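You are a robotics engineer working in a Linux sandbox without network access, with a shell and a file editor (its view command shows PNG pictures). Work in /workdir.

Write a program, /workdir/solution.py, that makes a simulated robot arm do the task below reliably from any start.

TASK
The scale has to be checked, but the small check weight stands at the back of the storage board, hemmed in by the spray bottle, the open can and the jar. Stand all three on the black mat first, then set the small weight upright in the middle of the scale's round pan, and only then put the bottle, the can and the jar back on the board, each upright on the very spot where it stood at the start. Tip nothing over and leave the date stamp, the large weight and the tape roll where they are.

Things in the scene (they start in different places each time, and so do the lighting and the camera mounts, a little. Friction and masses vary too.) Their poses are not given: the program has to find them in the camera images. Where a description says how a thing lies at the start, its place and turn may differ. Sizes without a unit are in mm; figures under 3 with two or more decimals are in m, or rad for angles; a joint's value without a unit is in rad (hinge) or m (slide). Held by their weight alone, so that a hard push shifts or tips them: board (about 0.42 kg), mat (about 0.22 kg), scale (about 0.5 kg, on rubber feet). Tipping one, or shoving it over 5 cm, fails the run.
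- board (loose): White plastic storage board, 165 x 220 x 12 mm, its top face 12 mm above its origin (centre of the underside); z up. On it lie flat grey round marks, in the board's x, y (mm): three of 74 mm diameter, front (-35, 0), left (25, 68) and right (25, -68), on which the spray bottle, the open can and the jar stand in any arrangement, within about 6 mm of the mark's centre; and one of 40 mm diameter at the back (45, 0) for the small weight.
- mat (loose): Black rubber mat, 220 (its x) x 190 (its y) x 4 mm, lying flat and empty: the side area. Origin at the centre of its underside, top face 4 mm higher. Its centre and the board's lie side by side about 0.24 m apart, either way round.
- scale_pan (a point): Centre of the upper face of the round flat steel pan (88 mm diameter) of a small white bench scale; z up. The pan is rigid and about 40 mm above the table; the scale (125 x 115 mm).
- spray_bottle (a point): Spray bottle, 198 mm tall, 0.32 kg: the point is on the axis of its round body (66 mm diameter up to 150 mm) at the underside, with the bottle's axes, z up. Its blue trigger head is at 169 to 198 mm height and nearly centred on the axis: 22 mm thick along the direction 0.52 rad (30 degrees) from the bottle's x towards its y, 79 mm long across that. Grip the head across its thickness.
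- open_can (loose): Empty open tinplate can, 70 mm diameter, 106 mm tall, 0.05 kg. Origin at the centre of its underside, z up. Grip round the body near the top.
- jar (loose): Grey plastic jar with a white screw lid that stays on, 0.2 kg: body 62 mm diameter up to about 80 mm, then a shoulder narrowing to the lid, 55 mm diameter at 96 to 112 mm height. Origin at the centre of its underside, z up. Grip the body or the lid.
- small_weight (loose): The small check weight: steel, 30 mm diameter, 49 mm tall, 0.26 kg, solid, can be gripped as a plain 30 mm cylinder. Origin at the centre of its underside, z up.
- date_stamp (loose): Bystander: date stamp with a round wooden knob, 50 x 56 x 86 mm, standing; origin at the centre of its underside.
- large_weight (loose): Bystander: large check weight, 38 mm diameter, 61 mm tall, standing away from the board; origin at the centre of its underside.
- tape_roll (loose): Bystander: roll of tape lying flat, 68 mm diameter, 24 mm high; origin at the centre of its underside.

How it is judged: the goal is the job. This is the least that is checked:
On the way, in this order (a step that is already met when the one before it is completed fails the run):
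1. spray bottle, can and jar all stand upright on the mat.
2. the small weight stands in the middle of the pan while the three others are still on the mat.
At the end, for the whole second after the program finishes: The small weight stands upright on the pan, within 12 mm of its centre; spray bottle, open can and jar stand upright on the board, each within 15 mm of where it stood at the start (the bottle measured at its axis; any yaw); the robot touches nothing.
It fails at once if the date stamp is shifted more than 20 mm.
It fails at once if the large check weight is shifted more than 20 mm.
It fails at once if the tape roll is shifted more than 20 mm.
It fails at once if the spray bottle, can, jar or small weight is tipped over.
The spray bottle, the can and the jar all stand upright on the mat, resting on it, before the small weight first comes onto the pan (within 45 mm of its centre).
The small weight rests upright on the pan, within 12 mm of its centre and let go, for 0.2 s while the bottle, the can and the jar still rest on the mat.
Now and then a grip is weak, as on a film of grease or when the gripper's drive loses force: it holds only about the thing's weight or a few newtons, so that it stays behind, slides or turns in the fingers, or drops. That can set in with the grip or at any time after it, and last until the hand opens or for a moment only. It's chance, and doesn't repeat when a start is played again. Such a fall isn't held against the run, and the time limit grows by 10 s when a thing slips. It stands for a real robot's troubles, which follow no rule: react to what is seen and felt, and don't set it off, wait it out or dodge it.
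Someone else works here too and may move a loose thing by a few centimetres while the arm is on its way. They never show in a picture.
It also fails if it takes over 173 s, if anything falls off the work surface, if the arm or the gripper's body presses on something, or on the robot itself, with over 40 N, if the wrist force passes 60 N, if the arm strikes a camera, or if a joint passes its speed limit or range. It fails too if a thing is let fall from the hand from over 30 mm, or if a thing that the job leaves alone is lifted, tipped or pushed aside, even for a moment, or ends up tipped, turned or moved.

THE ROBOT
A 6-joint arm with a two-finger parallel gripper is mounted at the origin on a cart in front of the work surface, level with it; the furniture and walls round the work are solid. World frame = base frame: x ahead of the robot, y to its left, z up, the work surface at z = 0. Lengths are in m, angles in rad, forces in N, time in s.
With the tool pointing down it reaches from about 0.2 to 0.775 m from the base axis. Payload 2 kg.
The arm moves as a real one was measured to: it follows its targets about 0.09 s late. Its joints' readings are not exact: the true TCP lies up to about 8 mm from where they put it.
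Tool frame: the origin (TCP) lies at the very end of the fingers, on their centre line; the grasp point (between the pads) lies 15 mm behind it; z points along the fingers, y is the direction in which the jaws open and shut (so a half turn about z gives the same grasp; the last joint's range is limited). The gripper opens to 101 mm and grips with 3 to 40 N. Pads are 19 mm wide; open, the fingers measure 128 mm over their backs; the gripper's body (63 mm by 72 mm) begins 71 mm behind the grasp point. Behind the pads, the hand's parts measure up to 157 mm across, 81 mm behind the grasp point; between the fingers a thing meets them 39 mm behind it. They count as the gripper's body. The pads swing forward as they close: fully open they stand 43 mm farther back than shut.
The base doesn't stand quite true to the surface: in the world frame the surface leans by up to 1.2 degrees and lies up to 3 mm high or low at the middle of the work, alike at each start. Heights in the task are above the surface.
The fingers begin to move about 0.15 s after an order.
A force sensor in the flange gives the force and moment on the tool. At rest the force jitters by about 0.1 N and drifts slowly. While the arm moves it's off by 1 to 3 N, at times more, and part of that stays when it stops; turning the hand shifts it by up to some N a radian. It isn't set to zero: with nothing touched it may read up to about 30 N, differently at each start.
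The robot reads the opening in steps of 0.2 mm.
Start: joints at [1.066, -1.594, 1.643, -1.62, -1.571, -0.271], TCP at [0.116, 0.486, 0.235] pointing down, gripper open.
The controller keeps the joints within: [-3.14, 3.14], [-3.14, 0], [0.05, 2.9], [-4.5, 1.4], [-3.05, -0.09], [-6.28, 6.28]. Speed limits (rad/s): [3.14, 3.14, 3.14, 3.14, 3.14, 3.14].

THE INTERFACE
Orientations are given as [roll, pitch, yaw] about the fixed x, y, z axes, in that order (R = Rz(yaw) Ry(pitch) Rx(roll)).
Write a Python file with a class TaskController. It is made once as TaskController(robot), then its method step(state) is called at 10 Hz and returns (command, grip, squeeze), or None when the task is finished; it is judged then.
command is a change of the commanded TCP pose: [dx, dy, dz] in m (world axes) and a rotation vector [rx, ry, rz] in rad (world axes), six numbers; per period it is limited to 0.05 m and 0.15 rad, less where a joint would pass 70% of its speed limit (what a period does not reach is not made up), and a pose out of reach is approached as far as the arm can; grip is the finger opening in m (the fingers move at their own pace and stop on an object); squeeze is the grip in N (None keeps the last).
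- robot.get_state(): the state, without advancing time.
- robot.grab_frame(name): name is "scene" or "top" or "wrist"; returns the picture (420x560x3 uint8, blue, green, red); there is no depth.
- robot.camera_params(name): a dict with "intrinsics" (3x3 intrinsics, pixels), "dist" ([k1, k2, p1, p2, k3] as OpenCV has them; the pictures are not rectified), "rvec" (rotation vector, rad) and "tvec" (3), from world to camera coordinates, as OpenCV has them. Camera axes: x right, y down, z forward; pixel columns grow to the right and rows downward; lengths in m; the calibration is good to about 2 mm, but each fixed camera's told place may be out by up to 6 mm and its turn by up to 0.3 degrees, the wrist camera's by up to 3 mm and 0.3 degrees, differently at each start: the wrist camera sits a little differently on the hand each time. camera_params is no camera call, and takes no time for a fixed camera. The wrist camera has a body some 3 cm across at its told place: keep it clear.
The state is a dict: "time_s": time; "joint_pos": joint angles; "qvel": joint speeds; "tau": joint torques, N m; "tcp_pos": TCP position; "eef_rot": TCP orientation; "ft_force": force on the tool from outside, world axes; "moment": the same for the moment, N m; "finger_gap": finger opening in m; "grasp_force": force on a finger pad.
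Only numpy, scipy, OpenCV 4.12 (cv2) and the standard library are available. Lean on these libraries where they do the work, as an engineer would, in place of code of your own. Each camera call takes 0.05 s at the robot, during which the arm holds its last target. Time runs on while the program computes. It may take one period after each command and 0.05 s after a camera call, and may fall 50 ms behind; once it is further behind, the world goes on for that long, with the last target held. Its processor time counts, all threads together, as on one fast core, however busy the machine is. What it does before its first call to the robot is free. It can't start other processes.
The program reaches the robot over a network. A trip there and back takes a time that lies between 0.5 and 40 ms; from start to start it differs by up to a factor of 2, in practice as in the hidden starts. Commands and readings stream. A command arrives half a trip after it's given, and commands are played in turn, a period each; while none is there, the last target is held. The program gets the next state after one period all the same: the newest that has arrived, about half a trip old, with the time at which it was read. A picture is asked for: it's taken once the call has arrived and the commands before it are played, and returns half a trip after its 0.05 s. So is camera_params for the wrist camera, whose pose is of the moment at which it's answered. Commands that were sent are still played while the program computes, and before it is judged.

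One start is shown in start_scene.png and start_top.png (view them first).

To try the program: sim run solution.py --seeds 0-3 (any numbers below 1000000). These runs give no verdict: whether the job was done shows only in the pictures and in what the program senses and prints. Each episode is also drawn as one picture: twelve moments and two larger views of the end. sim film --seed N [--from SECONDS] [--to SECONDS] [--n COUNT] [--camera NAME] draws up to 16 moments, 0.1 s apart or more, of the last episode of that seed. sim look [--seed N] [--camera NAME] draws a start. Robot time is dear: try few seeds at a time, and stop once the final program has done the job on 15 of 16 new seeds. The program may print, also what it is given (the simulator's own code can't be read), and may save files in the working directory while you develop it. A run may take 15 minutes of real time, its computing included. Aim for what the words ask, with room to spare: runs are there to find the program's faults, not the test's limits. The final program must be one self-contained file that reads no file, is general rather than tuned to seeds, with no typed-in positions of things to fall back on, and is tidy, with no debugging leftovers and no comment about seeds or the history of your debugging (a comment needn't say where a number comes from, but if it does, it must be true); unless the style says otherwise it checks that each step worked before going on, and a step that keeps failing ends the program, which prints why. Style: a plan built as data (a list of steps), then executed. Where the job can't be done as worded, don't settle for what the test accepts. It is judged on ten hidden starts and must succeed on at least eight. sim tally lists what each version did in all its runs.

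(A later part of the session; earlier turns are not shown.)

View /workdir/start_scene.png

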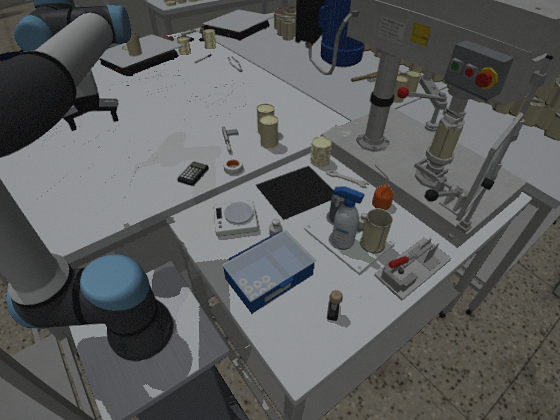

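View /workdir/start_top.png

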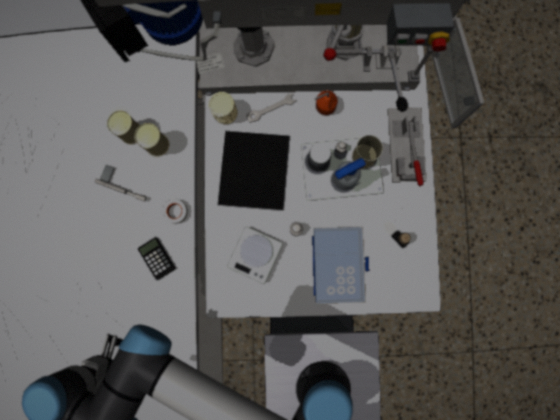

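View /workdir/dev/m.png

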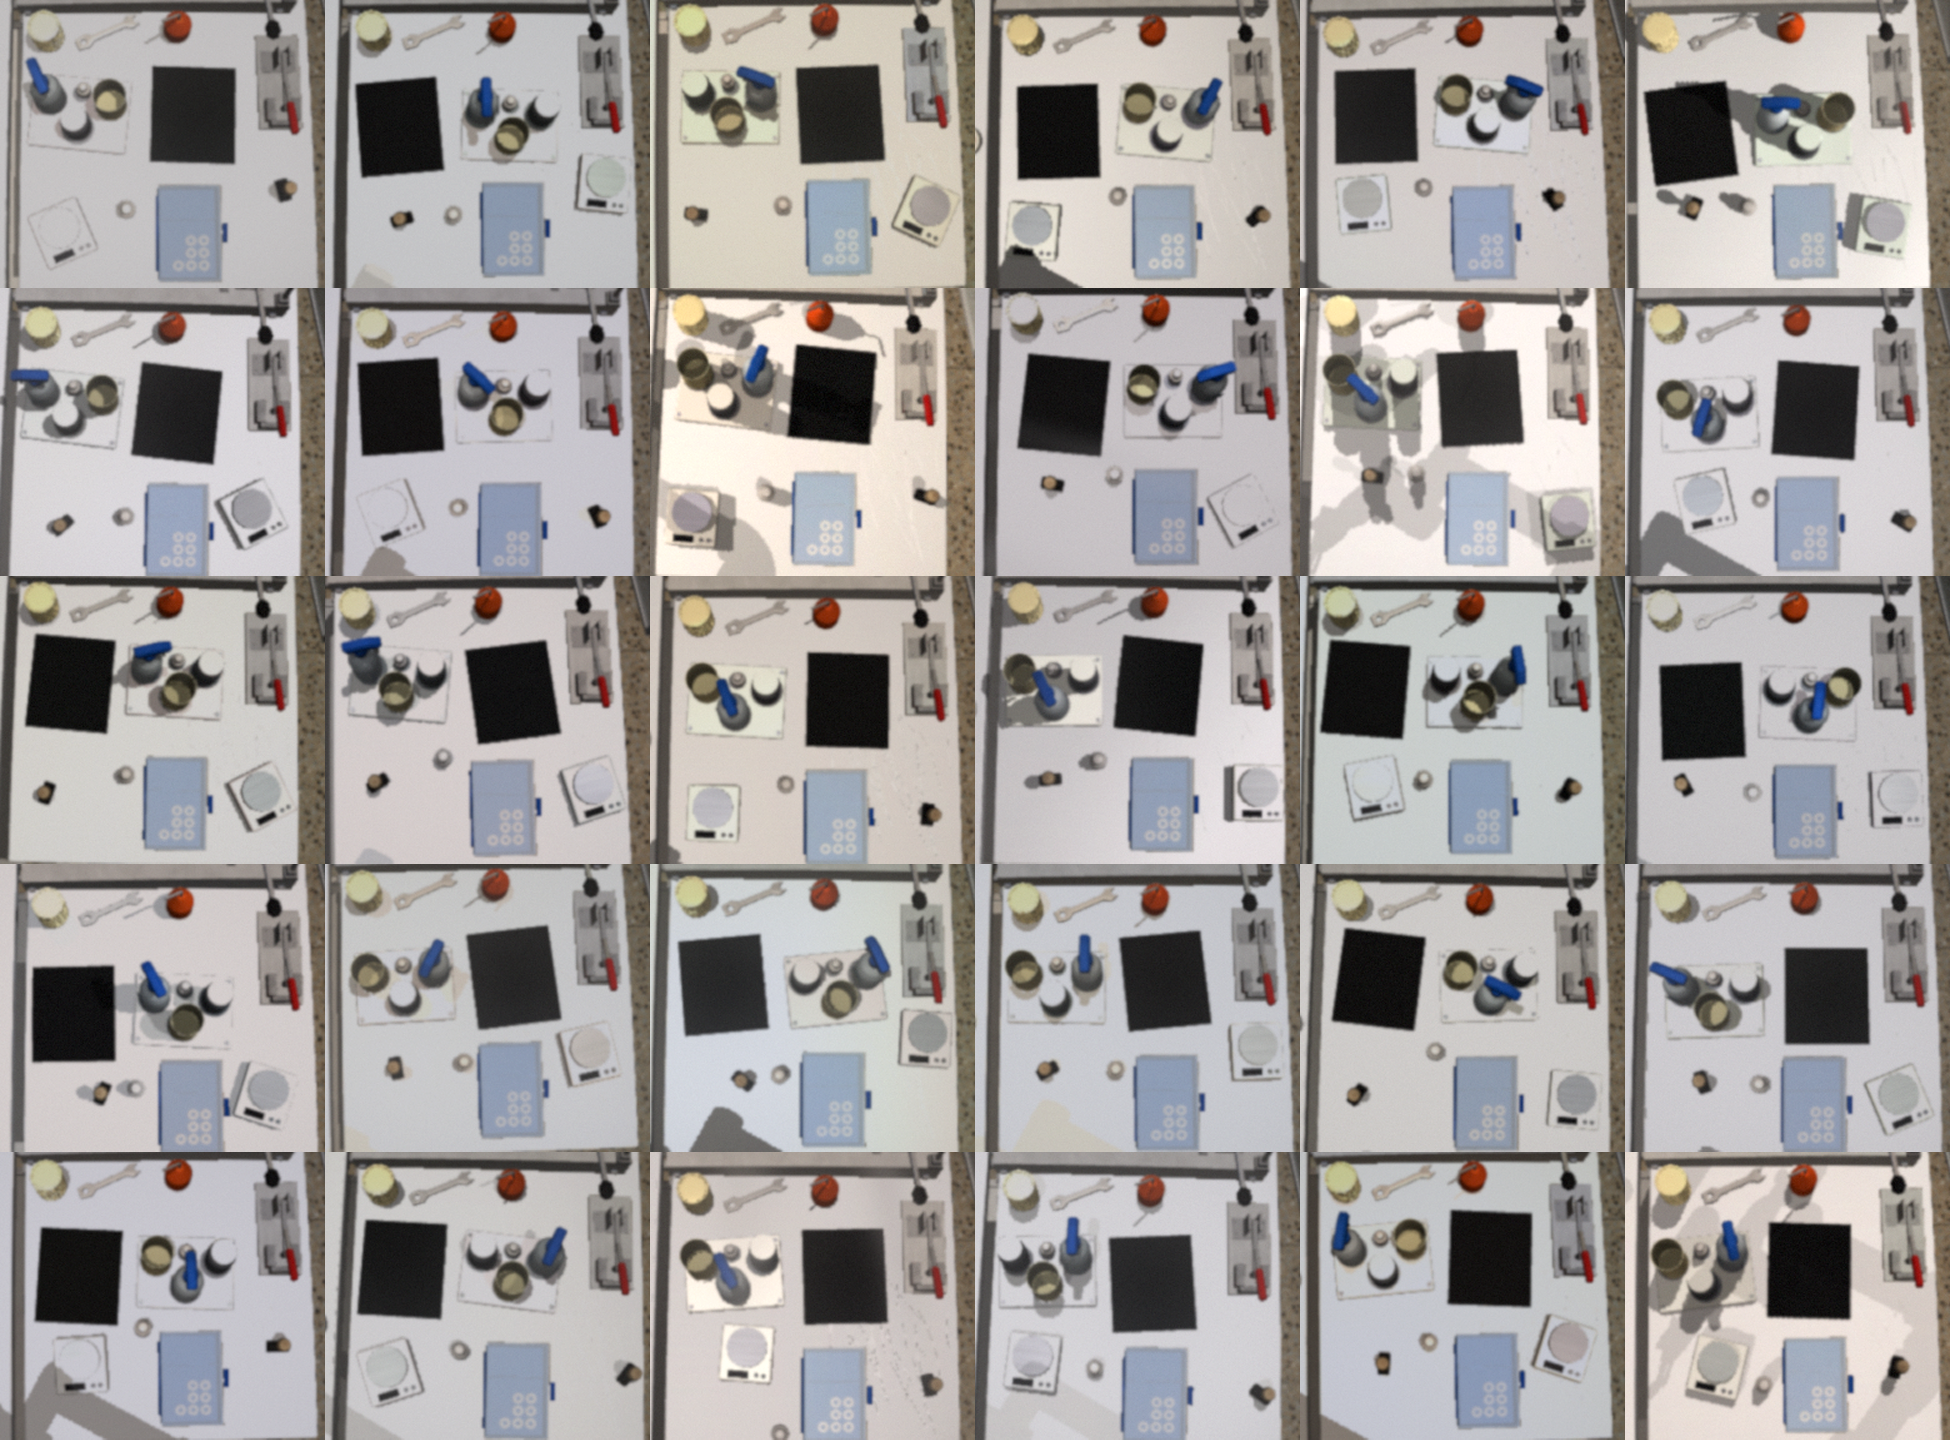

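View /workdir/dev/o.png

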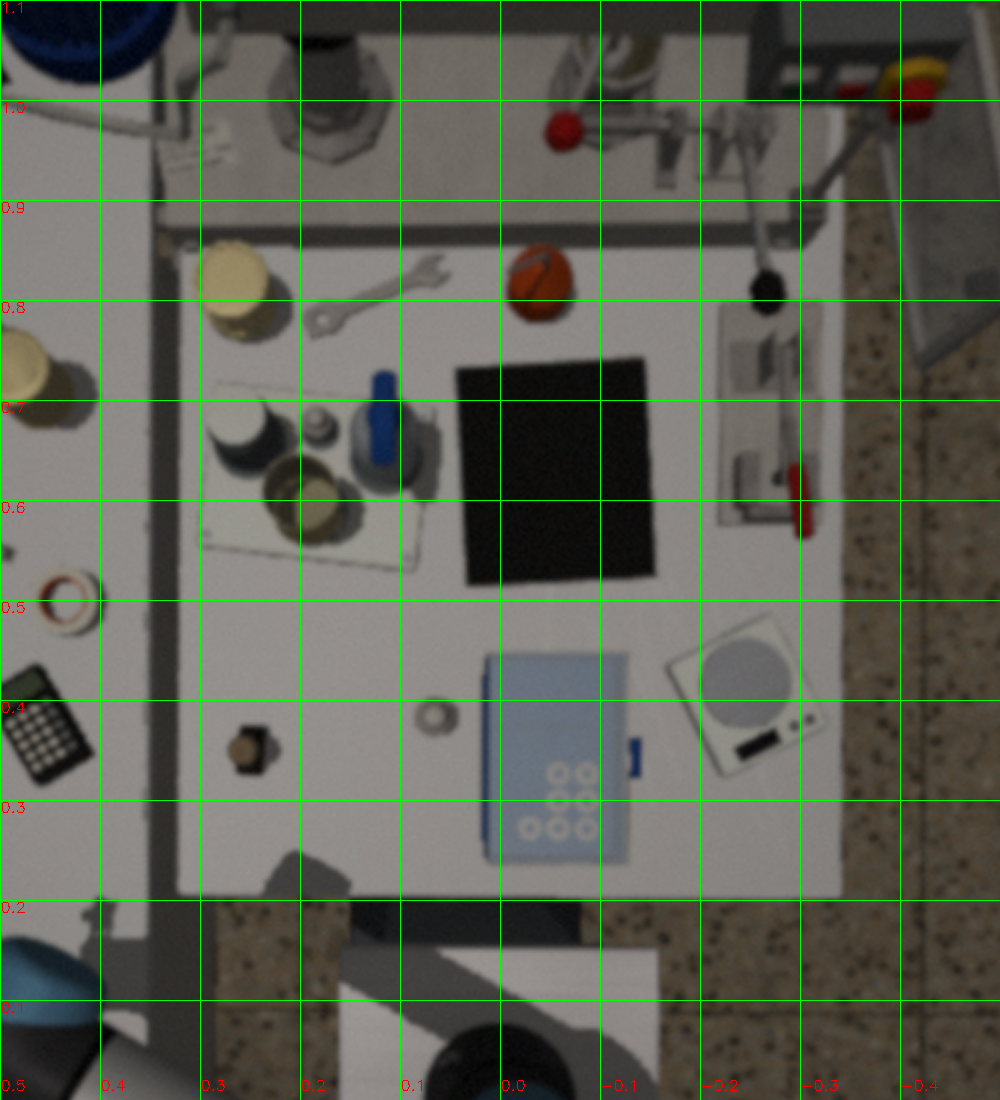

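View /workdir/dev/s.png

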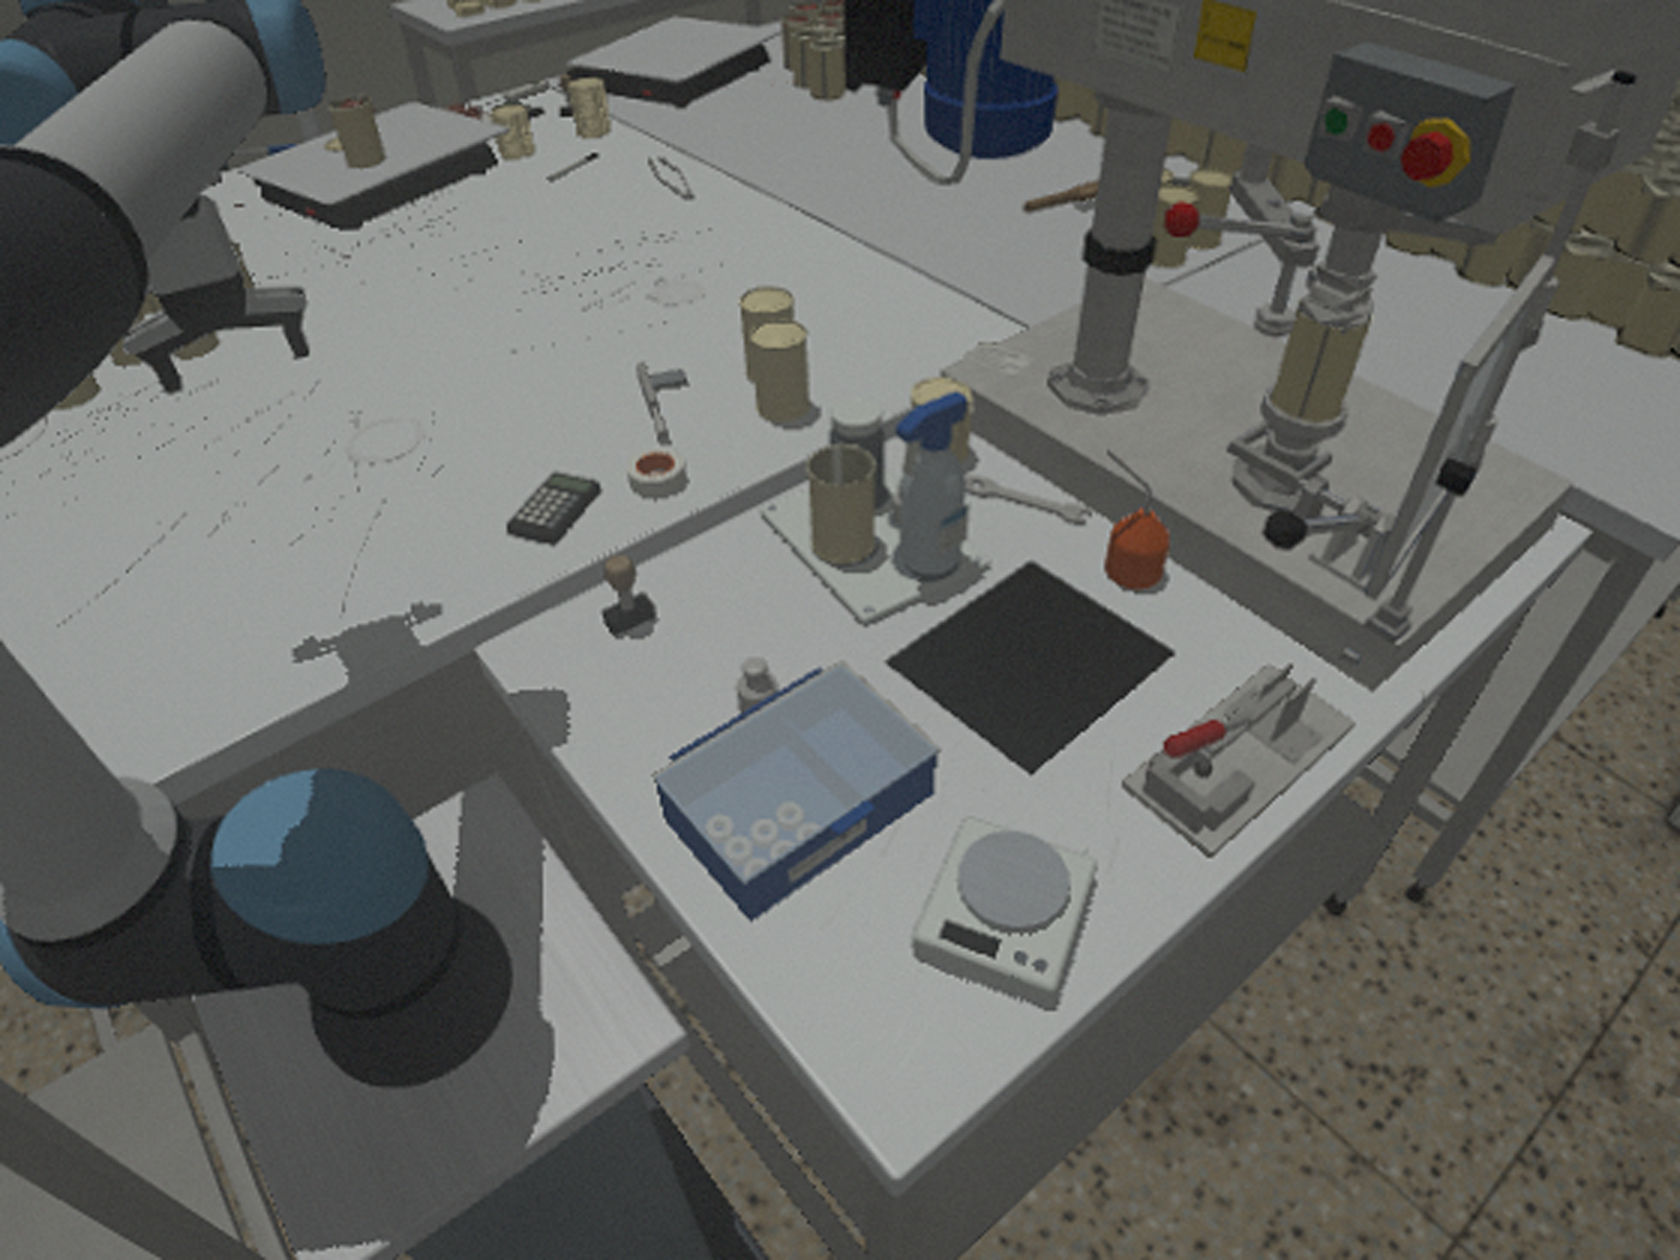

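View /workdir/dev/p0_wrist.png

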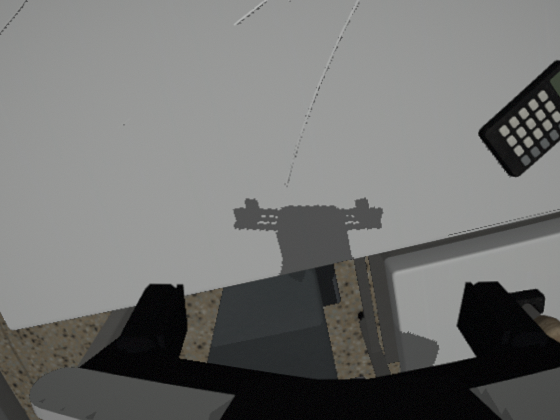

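```bash
cd /workdir; cat > dev/probe1.py <<'E'
import numpy as np, cv2, pickle, time, os
from scipy.spatial.transform import Rotation as Rot
np.set_printoptions(precision=4,suppress=True,linewidth=150)
class TaskController:
    def __init__(s,r):
        s.r=r; s.st=r.get_state(); s.p=s.st['tcp_pos'].copy(); s.yaw=s.st['eef_rot'][2]; s.g=0.101; s.data=[]; s.log=[]
        s.gen=s.run()
    def snap(s,n,tag):
        im=s.r.grab_frame(n); s.data.append(dict(tag=tag,name=n,im=im,cam=s.r.camera_params(n),st=s.r.get_state()))
    def move(s,p,yaw,v=0.3):
        p=np.array(p); p0=s.p.copy(); y0=s.yaw
        n=int(max(np.linalg.norm(p-p0)/v*1.6,abs(yaw-y0)/1.0*1.6,0.5)*10)+1
        for i in range(1,n+1):
            u=(1-np.cos(np.pi*i/n))/2
            q=p0+(p-p0)*u; y=y0+(yaw-y0)*u
            c=[*(q-s.p),0,0,y-s.yaw]; s.p=q; s.yaw=y
            yield c
    def wait(s,n):
        for i in range(n): yield [0]*6
    def run(s):
        s.snap('top','t0'); s.snap('scene','t0')
        c=s.data[0]['cam']; im=s.data[0]['im']
        m=cv2.morphologyEx((im.max(2)<45).astype('uint8'),cv2.MORPH_OPEN,np.ones((35,35)))
        m[:100]=0;m[260:]=0;m[:,:180]=0;m[:,400:]=0
        v,u=np.nonzero(m); n=cv2.undistortPoints(np.array([[[u.mean(),v.mean()]]]),c['intrinsics'],c['dist']).ravel()
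        R=cv2.Rodrigues(c['rvec'])[0]; o=-R.T@c['tvec']; d=R.T@[*n,1]; mat=o-d*o[2]/d[2]; print(mat)
        by=mat[1]+(0.24 if mat[1]<0.07 else -0.24)
        P=np.pi
        views=[((0.36,0.2,0.32),P),((0.38,-0.2,0.32),P),((0.56,0.07,0.34),P),((0.6,by,0.28),P),((0.62,by,0.27),P/2),((0.62,by,0.27),1.5*P)]
        for i,(p,y) in enumerate(views):
            yield from s.move(p,y); yield from s.wait(4)
            print(s.st['time_s'],s.st['tcp_pos']-s.p,s.st['eef_rot'],s.st['ft_force'])
            s.snap('wrist',f'v{i}')
        yield from s.move((mat[0],mat[1],0.27),P); yield from s.wait(4); s.snap('wrist','mat'); s.snap('top','t1'); s.snap('scene','t1')
        if not os.path.exists('/workdir/dev/touched'):
          open('/workdir/dev/touched','w')
          yield from s.move((mat[0],mat[1],0.06),P)
          for g in (0.0,0.03,0.055,0.07,0.085):
            s.g=g; yield from s.wait(12); s.snap('wrist',f'g{g}')
            f0=s.st['ft_force'][2]
            while abs(s.st['ft_force'][2]-f0)<5 and s.p[2]>-0.04:
                dz=0.003 if s.p[2]>0.02 else 0.0007
                s.p[2]-=dz; yield [0,0,-dz,0,0,0]
            print('touch',g,s.st['finger_gap'],s.p[2],s.st['tcp_pos'][2],s.st['ft_force'][2]-f0)
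            yield from s.move((mat[0],mat[1],s.p[2]+0.012),P)
        k=len([f for f in os.listdir('/workdir/dev') if f.startswith('sv')])
        pickle.dump((s.data,s.log),open(f'/workdir/dev/sv{k}.pkl','wb'))
    def step(s,st):
        s.st=st
        c=next(s.gen,None)
        s.log.append((st,s.p.copy(),s.g))
        return None if c is None else (c,s.g,20)
E
sim run dev/probe1.py --seeds 12; sim run dev/probe1.py --seeds 15;  sim run dev/probe1.py --seeds 25
cat > dev/show.py <<'E'
import pickle,sys,cv2,numpy as np
d=pickle.load(open(sys.argv[1],'rb'))[0]
ims=[x['im'] for x in d if x['name']=='wrist']
while len(ims)%3: ims.append(ims[0]*0)
cv2.imwrite('dev/m.png',np.vstack([np.hstack(ims[i:i+3]) for i in range(0,len(ims),3)]))
E
python3 dev/show.py dev/sv0.pkl
```

View /workdir/dev/m.png

```text
seed 12: ran (48.48 s)
  peaks (forces smoothed over 0.04 s; joint_speed as a share of its limit): {'wrist_N': 16.41, 'joint_speed': 0.47}
  printed:
    [0.5695 0.1955 0.    ]
    3.4417 [ 0. -0.  0.] [3.1416 0.     3.1416] [ 8.8015 19.7774 -5.1646]
    6.1417 [ 0. -0. -0.] [ 3.1416 -0.      3.1416] [ 8.8268 19.9945 -5.3329]
    8.45 [ 0.  0. -0.] [ 3.1416 -0.      3.1416] [ 9.0348 19.7582 -5.3763]
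    9.7583 [ 0. -0. -0.] [ 3.1416 -0.      3.1416] [ 8.6718 19.6465 -5.0338]
    12.8667 [ 0. -0. -0.] [3.1416 0.     1.5708] [ 6.0107 20.8794 -5.2707]
    18.475 [ 0.  0. -0.] [ 3.1416 -0.     -1.5708] [ 9.3434 22.5444 -4.8444]
    touch 0.0 0.0 -0.0023000000000000125 -0.0013554992594535728 9.722410828165415
    touch 0.03 0.03008 -0.005000000000000011 -0.00414757942370606 7.153624994045527
    touch 0.055 0.05499 -0.011200000000000009 -0.010313015999802118 8.178162105886335
    touch 0.07 0.07003 -0.0174 -0.016378214228371005 10.308567949313645
    touch 0.085 0.08506999999999999 -0.02639999999999998 -0.025347023974123042 11.438490477306985
seed 12 drawn, picture: /workdir/pics/film_2_12.png
1 run
seed 15: ran (23.29 s)
  peaks (forces smoothed over 0.04 s; joint_speed as a share of its limit): {'wrist_N': 1.34, 'joint_speed': 0.47}
  printed:
    [ 0.6045 -0.0654  0.    ]
    3.4583 [0. 0. 0.] [ 3.1416  0.     -3.1416] [-7.9864 -5.121   7.3434]
    6.1917 [-0. -0. -0.] [ 3.1416 -0.     -3.1416] [-8.0437 -5.5922  7.489 ]
    8.525 [ 0.  0. -0.] [ 3.1416 -0.     -3.1416] [-8.1948 -5.6668  7.9892]
    9.7583 [ 0.  0. -0.] [ 3.1416 -0.     -3.1416] [-8.1425 -5.7033  7.8079]
    12.8917 [-0.  0.  0.] [3.1416 0.     1.5708] [-4.7641 -3.2868  7.8904]
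    18.525 [-0. -0. -0.] [ 3.1416 -0.     -1.5708] [-5.4227 -8.9048  8.219 ]
seed 15 drawn, picture: /workdir/pics/film_3_15.png
1 run
seed 25: ran (23.28 s)
  peaks (forces smoothed over 0.04 s; joint_speed as a share of its limit): {'wrist_N': 1.14, 'joint_speed': 0.47}
  printed:
    [ 0.6119 -0.0586  0.    ]
    3.45 [-0.  0.  0.] [ 3.1416  0.     -3.1416] [  2.1472 -12.8992   1.1777]
    6.175 [-0. -0. -0.] [ 3.1416 -0.      3.1416] [  2.0513 -12.6391   1.1212]
    8.4917 [0. 0. 0.] [-3.1416  0.     -3.1416] [  2.1799 -12.9467   1.127 ]
    9.8167 [-0.  0. -0.] [ 3.1416 -0.     -3.1416] [  1.6899 -13.501    0.9712]
    12.9333 [-0. -0. -0.] [3.1416 0.     1.5708] [  1.314  -13.2473   1.2319]
    18.5583 [-0. -0. -0.] [ 3.1416 -0.     -1.5708] [  1.951  -12.1548   1.4599]
seed 25 drawn, picture: /workdir/pics/film_4_25.png
1 run
```

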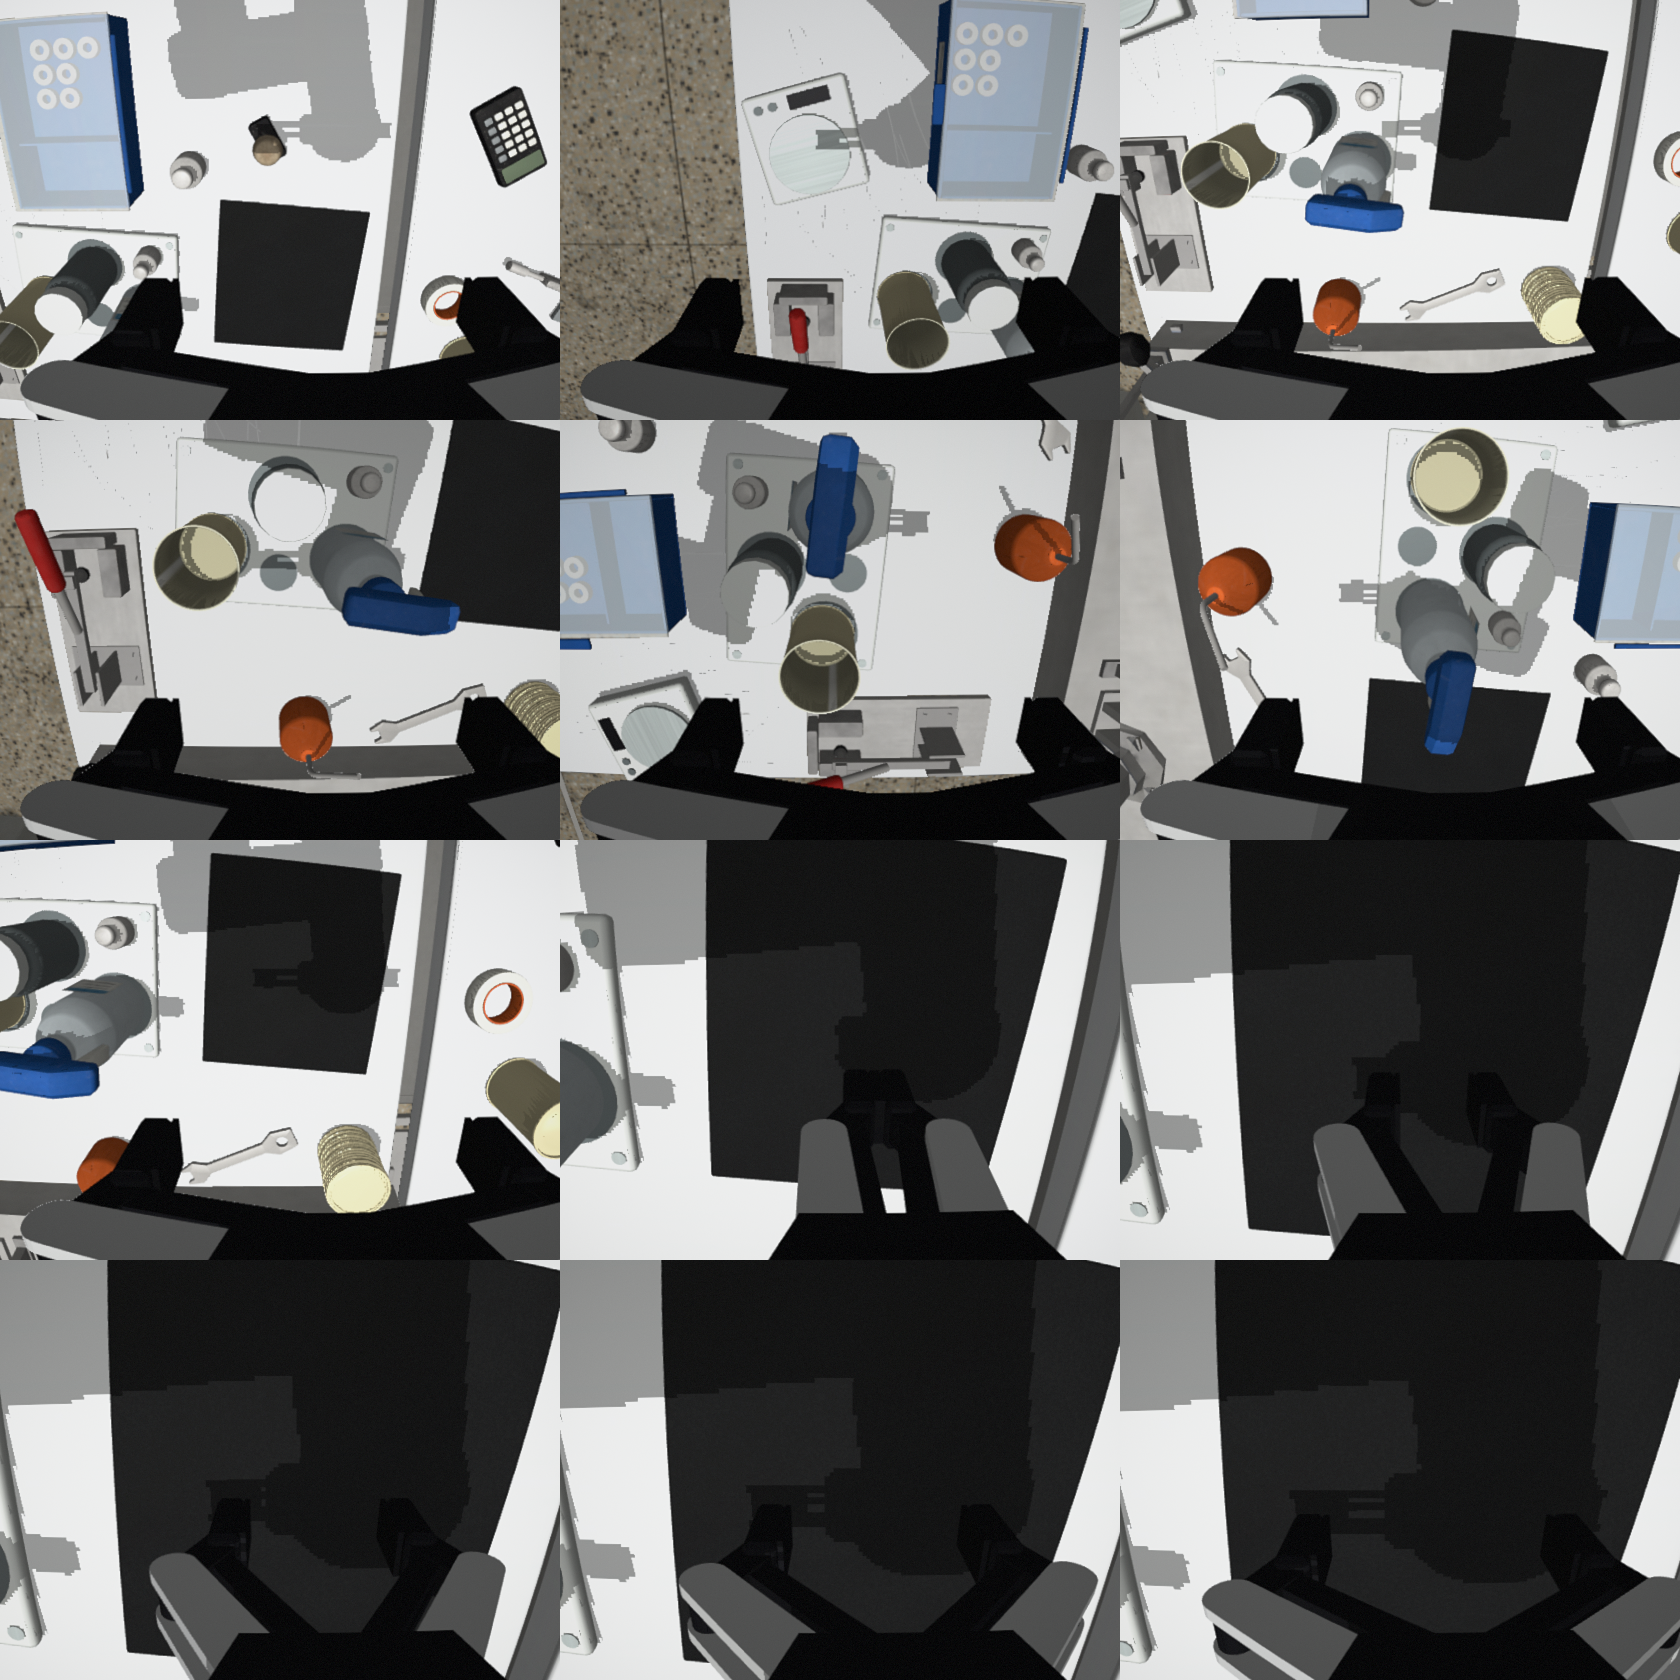

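```bash
cd /workdir; python3 -c "
import pickle,cv2,numpy as np
ims=[x['im'] for k in (1,2) for x in pickle.load(open(f'dev/sv{k}.pkl','rb'))[0] if x['name']=='wrist' and x['tag']!='mat']
cv2.imwrite('dev/m.png',np.vstack([np.hstack(ims[i:i+3]) for i in range(0,len(ims),3)]))
from scipy.spatial.transform import Rotation as Rot
np.set_printoptions(precision=4,suppress=True,linewidth=150)
for k in range(3):
  d,log=pickle.load(open(f'dev/sv{k}.pkl','rb'))
  for x in d:
    c=x['cam'];R=cv2.Rodrigues(c['rvec'])[0];o=-R.T@c['tvec']
    if x['name']=='wrist':
      T=Rot.from_euler('xyz',x['st']['eef_rot']).as_matrix()
      print(k,x['tag'],T.T@(o-x['st']['tcp_pos']),Rot.from_matrix(T.T@R.T).as_rotvec(),c['intrinsics'][0],c['dist'][0])
    elif x['tag']=='t0': print(k,x['name'],o,c['intrinsics'][0])
d,log=pickle.load(open(f'dev/sv0.pkl','rb'))
for st,p,g in log[:36]+log[225:250]: print(round(st['time_s'],3),st['tcp_pos'],p,st['ft_force'],g,st['finger_gap'],st['grasp_force'])
"
```

View /workdir/dev/m.png

```text
0 top [0.3413 0.1011 1.3884] [489.4907   0.     285.1668]
0 scene [ 0.0561 -0.4791  0.7958] [353.0466   0.     281.1391]
0 v0 [ 0.083  -0.0159 -0.1741] [-0.2968 -0.2986  1.5506] [421.2757   0.     277.0393] -0.11110160650513291
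0 v1 [ 0.0829 -0.0159 -0.1741] [-0.2968 -0.2986  1.5506] [421.2757   0.     277.0393] -0.11110160650513291
0 v2 [ 0.083  -0.0159 -0.1741] [-0.2968 -0.2986  1.5506] [421.2757   0.     277.0393] -0.11110160650513291
0 v3 [ 0.0829 -0.0159 -0.1741] [-0.2968 -0.2986  1.5506] [421.2757   0.     277.0393] -0.11110160650513291
0 v4 [ 0.083  -0.0159 -0.1741] [-0.2968 -0.2986  1.5506] [421.2757   0.     277.0393] -0.11110160650513291
0 v5 [ 0.0829 -0.0159 -0.1741] [-0.2968 -0.2986  1.5505] [421.2757   0.     277.0393] -0.11110160650513291
0 mat [ 0.0829 -0.0159 -0.1741] [-0.2968 -0.2986  1.5506] [421.2757   0.     277.0393] -0.11110160650513291
0 g0.0 [ 0.083  -0.0159 -0.1741] [-0.2968 -0.2986  1.5505] [421.2757   0.     277.0393] -0.11110160650513291
0 g0.03 [ 0.083  -0.0159 -0.1741] [-0.2968 -0.2986  1.5506] [421.2757   0.     277.0393] -0.11110160650513291
0 g0.055 [ 0.083  -0.0159 -0.1741] [-0.2968 -0.2986  1.5506] [421.2757   0.     277.0393] -0.11110160650513291
0 g0.07 [ 0.083  -0.0159 -0.1741] [-0.2968 -0.2986  1.5506] [421.2757   0.     277.0393] -0.11110160650513291
0 g0.085 [ 0.083  -0.0159 -0.1741] [-0.2968 -0.2986  1.5506] [421.2757   0.     277.0393] -0.11110160650513291
1 top [0.3401 0.0926 1.3562] [489.4907   0.     285.1668]
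1 scene [ 0.0212 -0.4815  0.7774] [353.0466   0.     281.1391]
1 v0 [ 0.0829 -0.0159 -0.1741] [-0.2968 -0.2986  1.5506] [421.2757   0.     277.0393] -0.11110160650513291
1 v1 [ 0.0829 -0.0159 -0.1741] [-0.2968 -0.2986  1.5506] [421.2757   0.     277.0393] -0.11110160650513291
1 v2 [ 0.083  -0.0159 -0.1741] [-0.2968 -0.2986  1.5505] [421.2757   0.     277.0393] -0.11110160650513291
1 v3 [ 0.083  -0.0159 -0.1741] [-0.2968 -0.2986  1.5506] [421.2757   0.     277.0393] -0.11110160650513291
1 v4 [ 0.083  -0.0159 -0.1741] [-0.2968 -0.2986  1.5506] [421.2757   0.     277.0393] -0.11110160650513291
1 v5 [ 0.0829 -0.0159 -0.1741] [-0.2968 -0.2986  1.5506] [421.2757   0.     277.0393] -0.11110160650513291
1 mat [ 0.0829 -0.0159 -0.1741] [-0.2968 -0.2986  1.5506] [421.2757   0.     277.0393] -0.11110160650513291
2 top [0.3421 0.1203 1.3792] [489.4907   0.     285.1668]
2 scene [ 0.0317 -0.4958  0.7758] [353.0466   0.     281.1391]
2 v0 [ 0.083  -0.0159 -0.1741] [-0.2968 -0.2986  1.5506] [421.2757   0.     277.0393] -0.11110160650513291
2 v1 [ 0.0829 -0.0159 -0.1741] [-0.2968 -0.2986  1.5505] [421.2757   0.     277.0393] -0.11110160650513291
2 v2 [ 0.083  -0.0159 -0.1741] [-0.2968 -0.2986  1.5505] [421.2757   0.     277.0393] -0.11110160650513291
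2 v3 [ 0.083  -0.0159 -0.1741] [-0.2968 -0.2986  1.5506] [421.2757   0.     277.0393] -0.11110160650513291
2 v4 [ 0.083  -0.0159 -0.1741] [-0.2968 -0.2986  1.5505] [421.2757   0.     277.0393] -0.11110160650513291
2 v5 [ 0.083  -0.0159 -0.1741] [-0.2968 -0.2986  1.5506] [421.2757   0.     277.0393] -0.11110160650513291
2 mat [ 0.083  -0.0159 -0.1741] [-0.2968 -0.2986  1.5506] [421.2757   0.     277.0393] -0.11110160650513291
0.0 [0.1158 0.4864 0.235 ] [0.1165 0.4856 0.2352] [ 6.5523 21.02   -5.3746] 0.101 0.100815 0.0
0.242 [0.1159 0.4863 0.235 ] [0.1187 0.483  0.236 ] [ 6.5237 21.2757 -5.4703] 0.101 0.100815 0.0
0.342 [0.1167 0.4853 0.2353] [0.1222 0.4789 0.2372] [ 6.0009 20.9831 -5.897 ] 0.101 0.100815 0.0
0.442 [0.1187 0.4829 0.236 ] [0.1271 0.4732 0.2389] [ 6.1743 21.4143 -5.6167] 0.101 0.100815 0.0
0.542 [0.1222 0.4789 0.2372] [0.1333 0.4659 0.2411] [ 5.742  21.1147 -5.6604] 0.101 0.100815 0.0
0.642 [0.127  0.4733 0.2389] [0.1407 0.4572 0.2437] [ 5.6741 21.6053 -4.947 ] 0.101 0.100815 0.0
0.742 [0.1331 0.4661 0.2409] [0.1493 0.4472 0.2466] [ 5.9793 21.6334 -5.7094] 0.101 0.100815 0.0
0.842 [0.1405 0.4575 0.2436] [0.1589 0.4359 0.25  ] [ 5.0214 21.9005 -5.3877] 0.101 0.100815 0.0
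0.942 [0.149  0.4476 0.2465] [0.1694 0.4236 0.2536] [ 6.2207 20.7144 -4.9633] 0.101 0.100815 0.0
1.042 [0.1585 0.4364 0.2498] [0.1807 0.4103 0.2576] [ 5.4759 21.4723 -5.1437] 0.101 0.100815 0.0
1.142 [0.169  0.4242 0.2535] [0.1927 0.3962 0.2618] [ 6.1705 20.8678 -6.0701] 0.101 0.100815 0.0
1.242 [0.1803 0.411  0.2575] [0.2052 0.3815 0.2661] [ 6.5494 19.8863 -6.9797] 0.101 0.100815 0.0
1.342 [0.1923 0.397  0.2616] [0.2182 0.3664 0.2706] [ 7.19   20.4612 -5.9445] 0.101 0.100815 0.0
1.442 [0.2047 0.3823 0.2659] [0.2313 0.3509 0.2752] [ 7.6032 20.9344 -4.7422] 0.101 0.100815 0.0
1.542 [0.2176 0.3673 0.2704] [0.2445 0.3354 0.2798] [ 5.558  20.8602 -4.9831] 0.101 0.100815 0.0
1.642 [0.2307 0.3519 0.275 ] [0.2577 0.32   0.2844] [ 6.2505 19.3086 -4.6098] 0.101 0.100815 0.0
1.742 [0.2439 0.3364 0.2796] [0.2706 0.3049 0.2889] [ 5.754  19.959  -5.5416] 0.101 0.100815 0.0
1.842 [0.257  0.3211 0.2841] [0.2831 0.2902 0.2932] [ 7.6741 19.6443 -5.0044] 0.101 0.100815 0.0
1.942 [0.2699 0.3059 0.2886] [0.2951 0.2761 0.2974] [ 7.9448 21.0605 -4.6758] 0.101 0.100815 0.0
2.042 [0.2825 0.2912 0.293 ] [0.3064 0.2628 0.3013] [ 8.6119 19.8964 -4.0376] 0.101 0.100815 0.0
2.142 [0.2945 0.2771 0.2972] [0.3169 0.2505 0.305 ] [ 8.4811 20.0883 -5.8994] 0.101 0.100815 0.0
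2.242 [0.3058 0.2638 0.3011] [0.3265 0.2392 0.3084] [ 8.8996 20.0884 -6.0745] 0.101 0.100815 0.0
2.342 [0.3163 0.2514 0.3048] [0.3351 0.2292 0.3113] [ 8.5347 18.8771 -6.3217] 0.101 0.100815 0.0
2.442 [0.3259 0.2401 0.3081] [0.3425 0.2205 0.3139] [ 8.0712 19.6663 -6.8812] 0.101 0.100815 0.0
2.542 [0.3345 0.23   0.3111] [0.3487 0.2132 0.3161] [ 8.678  19.5114 -5.2881] 0.101 0.100815 0.0
2.642 [0.342  0.2212 0.3137] [0.3536 0.2075 0.3178] [ 8.2861 20.4081 -5.5387] 0.101 0.100815 0.0
2.742 [0.3482 0.2139 0.3159] [0.3571 0.2033 0.319 ] [ 8.2567 19.771  -5.5977] 0.101 0.100815 0.0
2.842 [0.3532 0.2081 0.3176] [0.3593 0.2008 0.3198] [ 9.0172 20.0756 -5.372 ] 0.101 0.100815 0.0
2.942 [0.3568 0.2038 0.3189] [0.36 0.2  0.32] [ 8.9003 19.5816 -5.627 ] 0.101 0.100815 0.0
3.042 [0.359  0.2012 0.3196] [0.36 0.2  0.32] [ 9.1013 19.7712 -5.8354] 0.101 0.100815 0.0
3.142 [0.3599 0.2002 0.3199] [0.36 0.2  0.32] [ 8.9204 19.4262 -4.9152] 0.101 0.100815 0.0
3.242 [0.36 0.2  0.32] [0.36 0.2  0.32] [ 8.8534 19.5384 -5.1704] 0.101 0.100815 0.0
3.342 [0.36 0.2  0.32] [0.36 0.2  0.32] [ 8.8519 19.839  -5.3458] 0.101 0.100815 0.0
3.442 [0.36 0.2  0.32] [0.3601 0.198  0.32  ] [ 8.8015 19.7774 -5.1646] 0.101 0.100815 0.0
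3.642 [0.36   0.1997 0.32  ] [0.3604 0.1919 0.32  ] [ 8.8964 19.7797 -5.2884] 0.101 0.100815 0.0
3.742 [0.3601 0.1975 0.32  ] [0.3609 0.1819 0.32  ] [ 8.8952 20.0463 -5.5128] 0.101 0.100815 0.0
23.533 [0.5695 0.1955 0.06  ] [0.5695 0.1955 0.06  ] [ 8.6882 19.5006 -5.0103] 0.0 0.06815 0.0
23.633 [0.5695 0.1955 0.06  ] [0.5695 0.1955 0.06  ] [ 8.4965 19.3552 -5.1592] 0.0 0.051699999999999996 0.0
23.733 [0.5695 0.1955 0.06  ] [0.5695 0.1955 0.06  ] [ 8.7809 19.5598 -5.4821] 0.0 0.035484999999999996 0.0
23.833 [0.5695 0.1955 0.06  ] [0.5695 0.1955 0.06  ] [ 8.6718 19.6795 -5.4034] 0.0 0.022795 0.0
23.933 [0.5695 0.1955 0.06  ] [0.5695 0.1955 0.06  ] [ 8.8532 19.6707 -5.1547] 0.0 0.010105 0.0
24.033 [0.5695 0.1955 0.06  ] [0.5695 0.1955 0.06  ] [ 8.826  19.4988 -5.3663] 0.0 0.000235 0.0
24.133 [0.5695 0.1955 0.06  ] [0.5695 0.1955 0.06  ] [ 8.4566 19.6889 -5.1001] 0.0 -0.0 0.0
24.233 [0.5695 0.1955 0.06  ] [0.5695 0.1955 0.057 ] [ 8.6269 19.9018 -5.2439] 0.0 -0.0 0.0
24.442 [0.5696 0.1955 0.0597] [0.5695 0.1955 0.054 ] [ 8.7512 19.7426 -4.809 ] 0.0 -0.0 0.0
24.542 [0.5695 0.1955 0.0572] [0.5695 0.1955 0.051 ] [ 8.7189 20.1056 -4.8377] 0.0 -0.0 0.0
24.642 [0.5695 0.1955 0.0542] [0.5695 0.1955 0.048 ] [ 9.1268 20.032  -4.213 ] 0.0 -0.0 0.0
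24.742 [0.5695 0.1955 0.0512] [0.5695 0.1955 0.045 ] [ 8.8803 20.2052 -4.2264] 0.0 -0.0 0.0
24.842 [0.5695 0.1955 0.0482] [0.5695 0.1955 0.042 ] [ 8.6207 20.2143 -4.736 ] 0.0 -0.0 0.0
24.942 [0.5695 0.1955 0.0452] [0.5695 0.1955 0.039 ] [ 8.7266 20.5    -5.409 ] 0.0 -0.0 0.0
25.042 [0.5695 0.1955 0.0422] [0.5695 0.1955 0.036 ] [ 8.9461 19.5933 -5.2692] 0.0 -0.0 0.0
25.142 [0.5695 0.1955 0.0392] [0.5695 0.1955 0.033 ] [ 8.4955 20.0752 -5.0779] 0.0 -0.0 0.0
25.242 [0.5695 0.1955 0.0362] [0.5695 0.1955 0.03  ] [ 8.2907 19.918  -5.2493] 0.0 -0.0 0.0
25.342 [0.5695 0.1955 0.0332] [0.5695 0.1955 0.027 ] [ 8.9145 19.4559 -5.4504] 0.0 -0.0 0.0
25.442 [0.5695 0.1955 0.0302] [0.5695 0.1955 0.024 ] [ 8.4412 19.3651 -5.2275] 0.0 -0.0 0.0
25.542 [0.5695 0.1955 0.0272] [0.5695 0.1955 0.021 ] [ 8.2034 20.1448 -4.4714] 0.0 -0.0 0.0
25.642 [0.5695 0.1955 0.0242] [0.5695 0.1955 0.018 ] [ 8.9681 20.3615 -4.569 ] 0.0 -0.0 0.0
25.742 [0.5695 0.1955 0.0212] [0.5695 0.1955 0.0173] [ 8.5412 20.0549 -5.2857] 0.0 -0.0 0.0
25.842 [0.5694 0.1955 0.0184] [0.5695 0.1955 0.0166] [ 8.7481 20.2247 -5.2277] 0.0 -0.0 0.0
25.942 [0.5694 0.1955 0.0173] [0.5695 0.1955 0.0159] [ 8.4922 20.263  -4.9586] 0.0 -0.0 0.0
26.042 [0.5695 0.1955 0.0166] [0.5695 0.1955 0.0152] [ 8.4743 20.2471 -4.9671] 0.0 -0.0 0.0
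```

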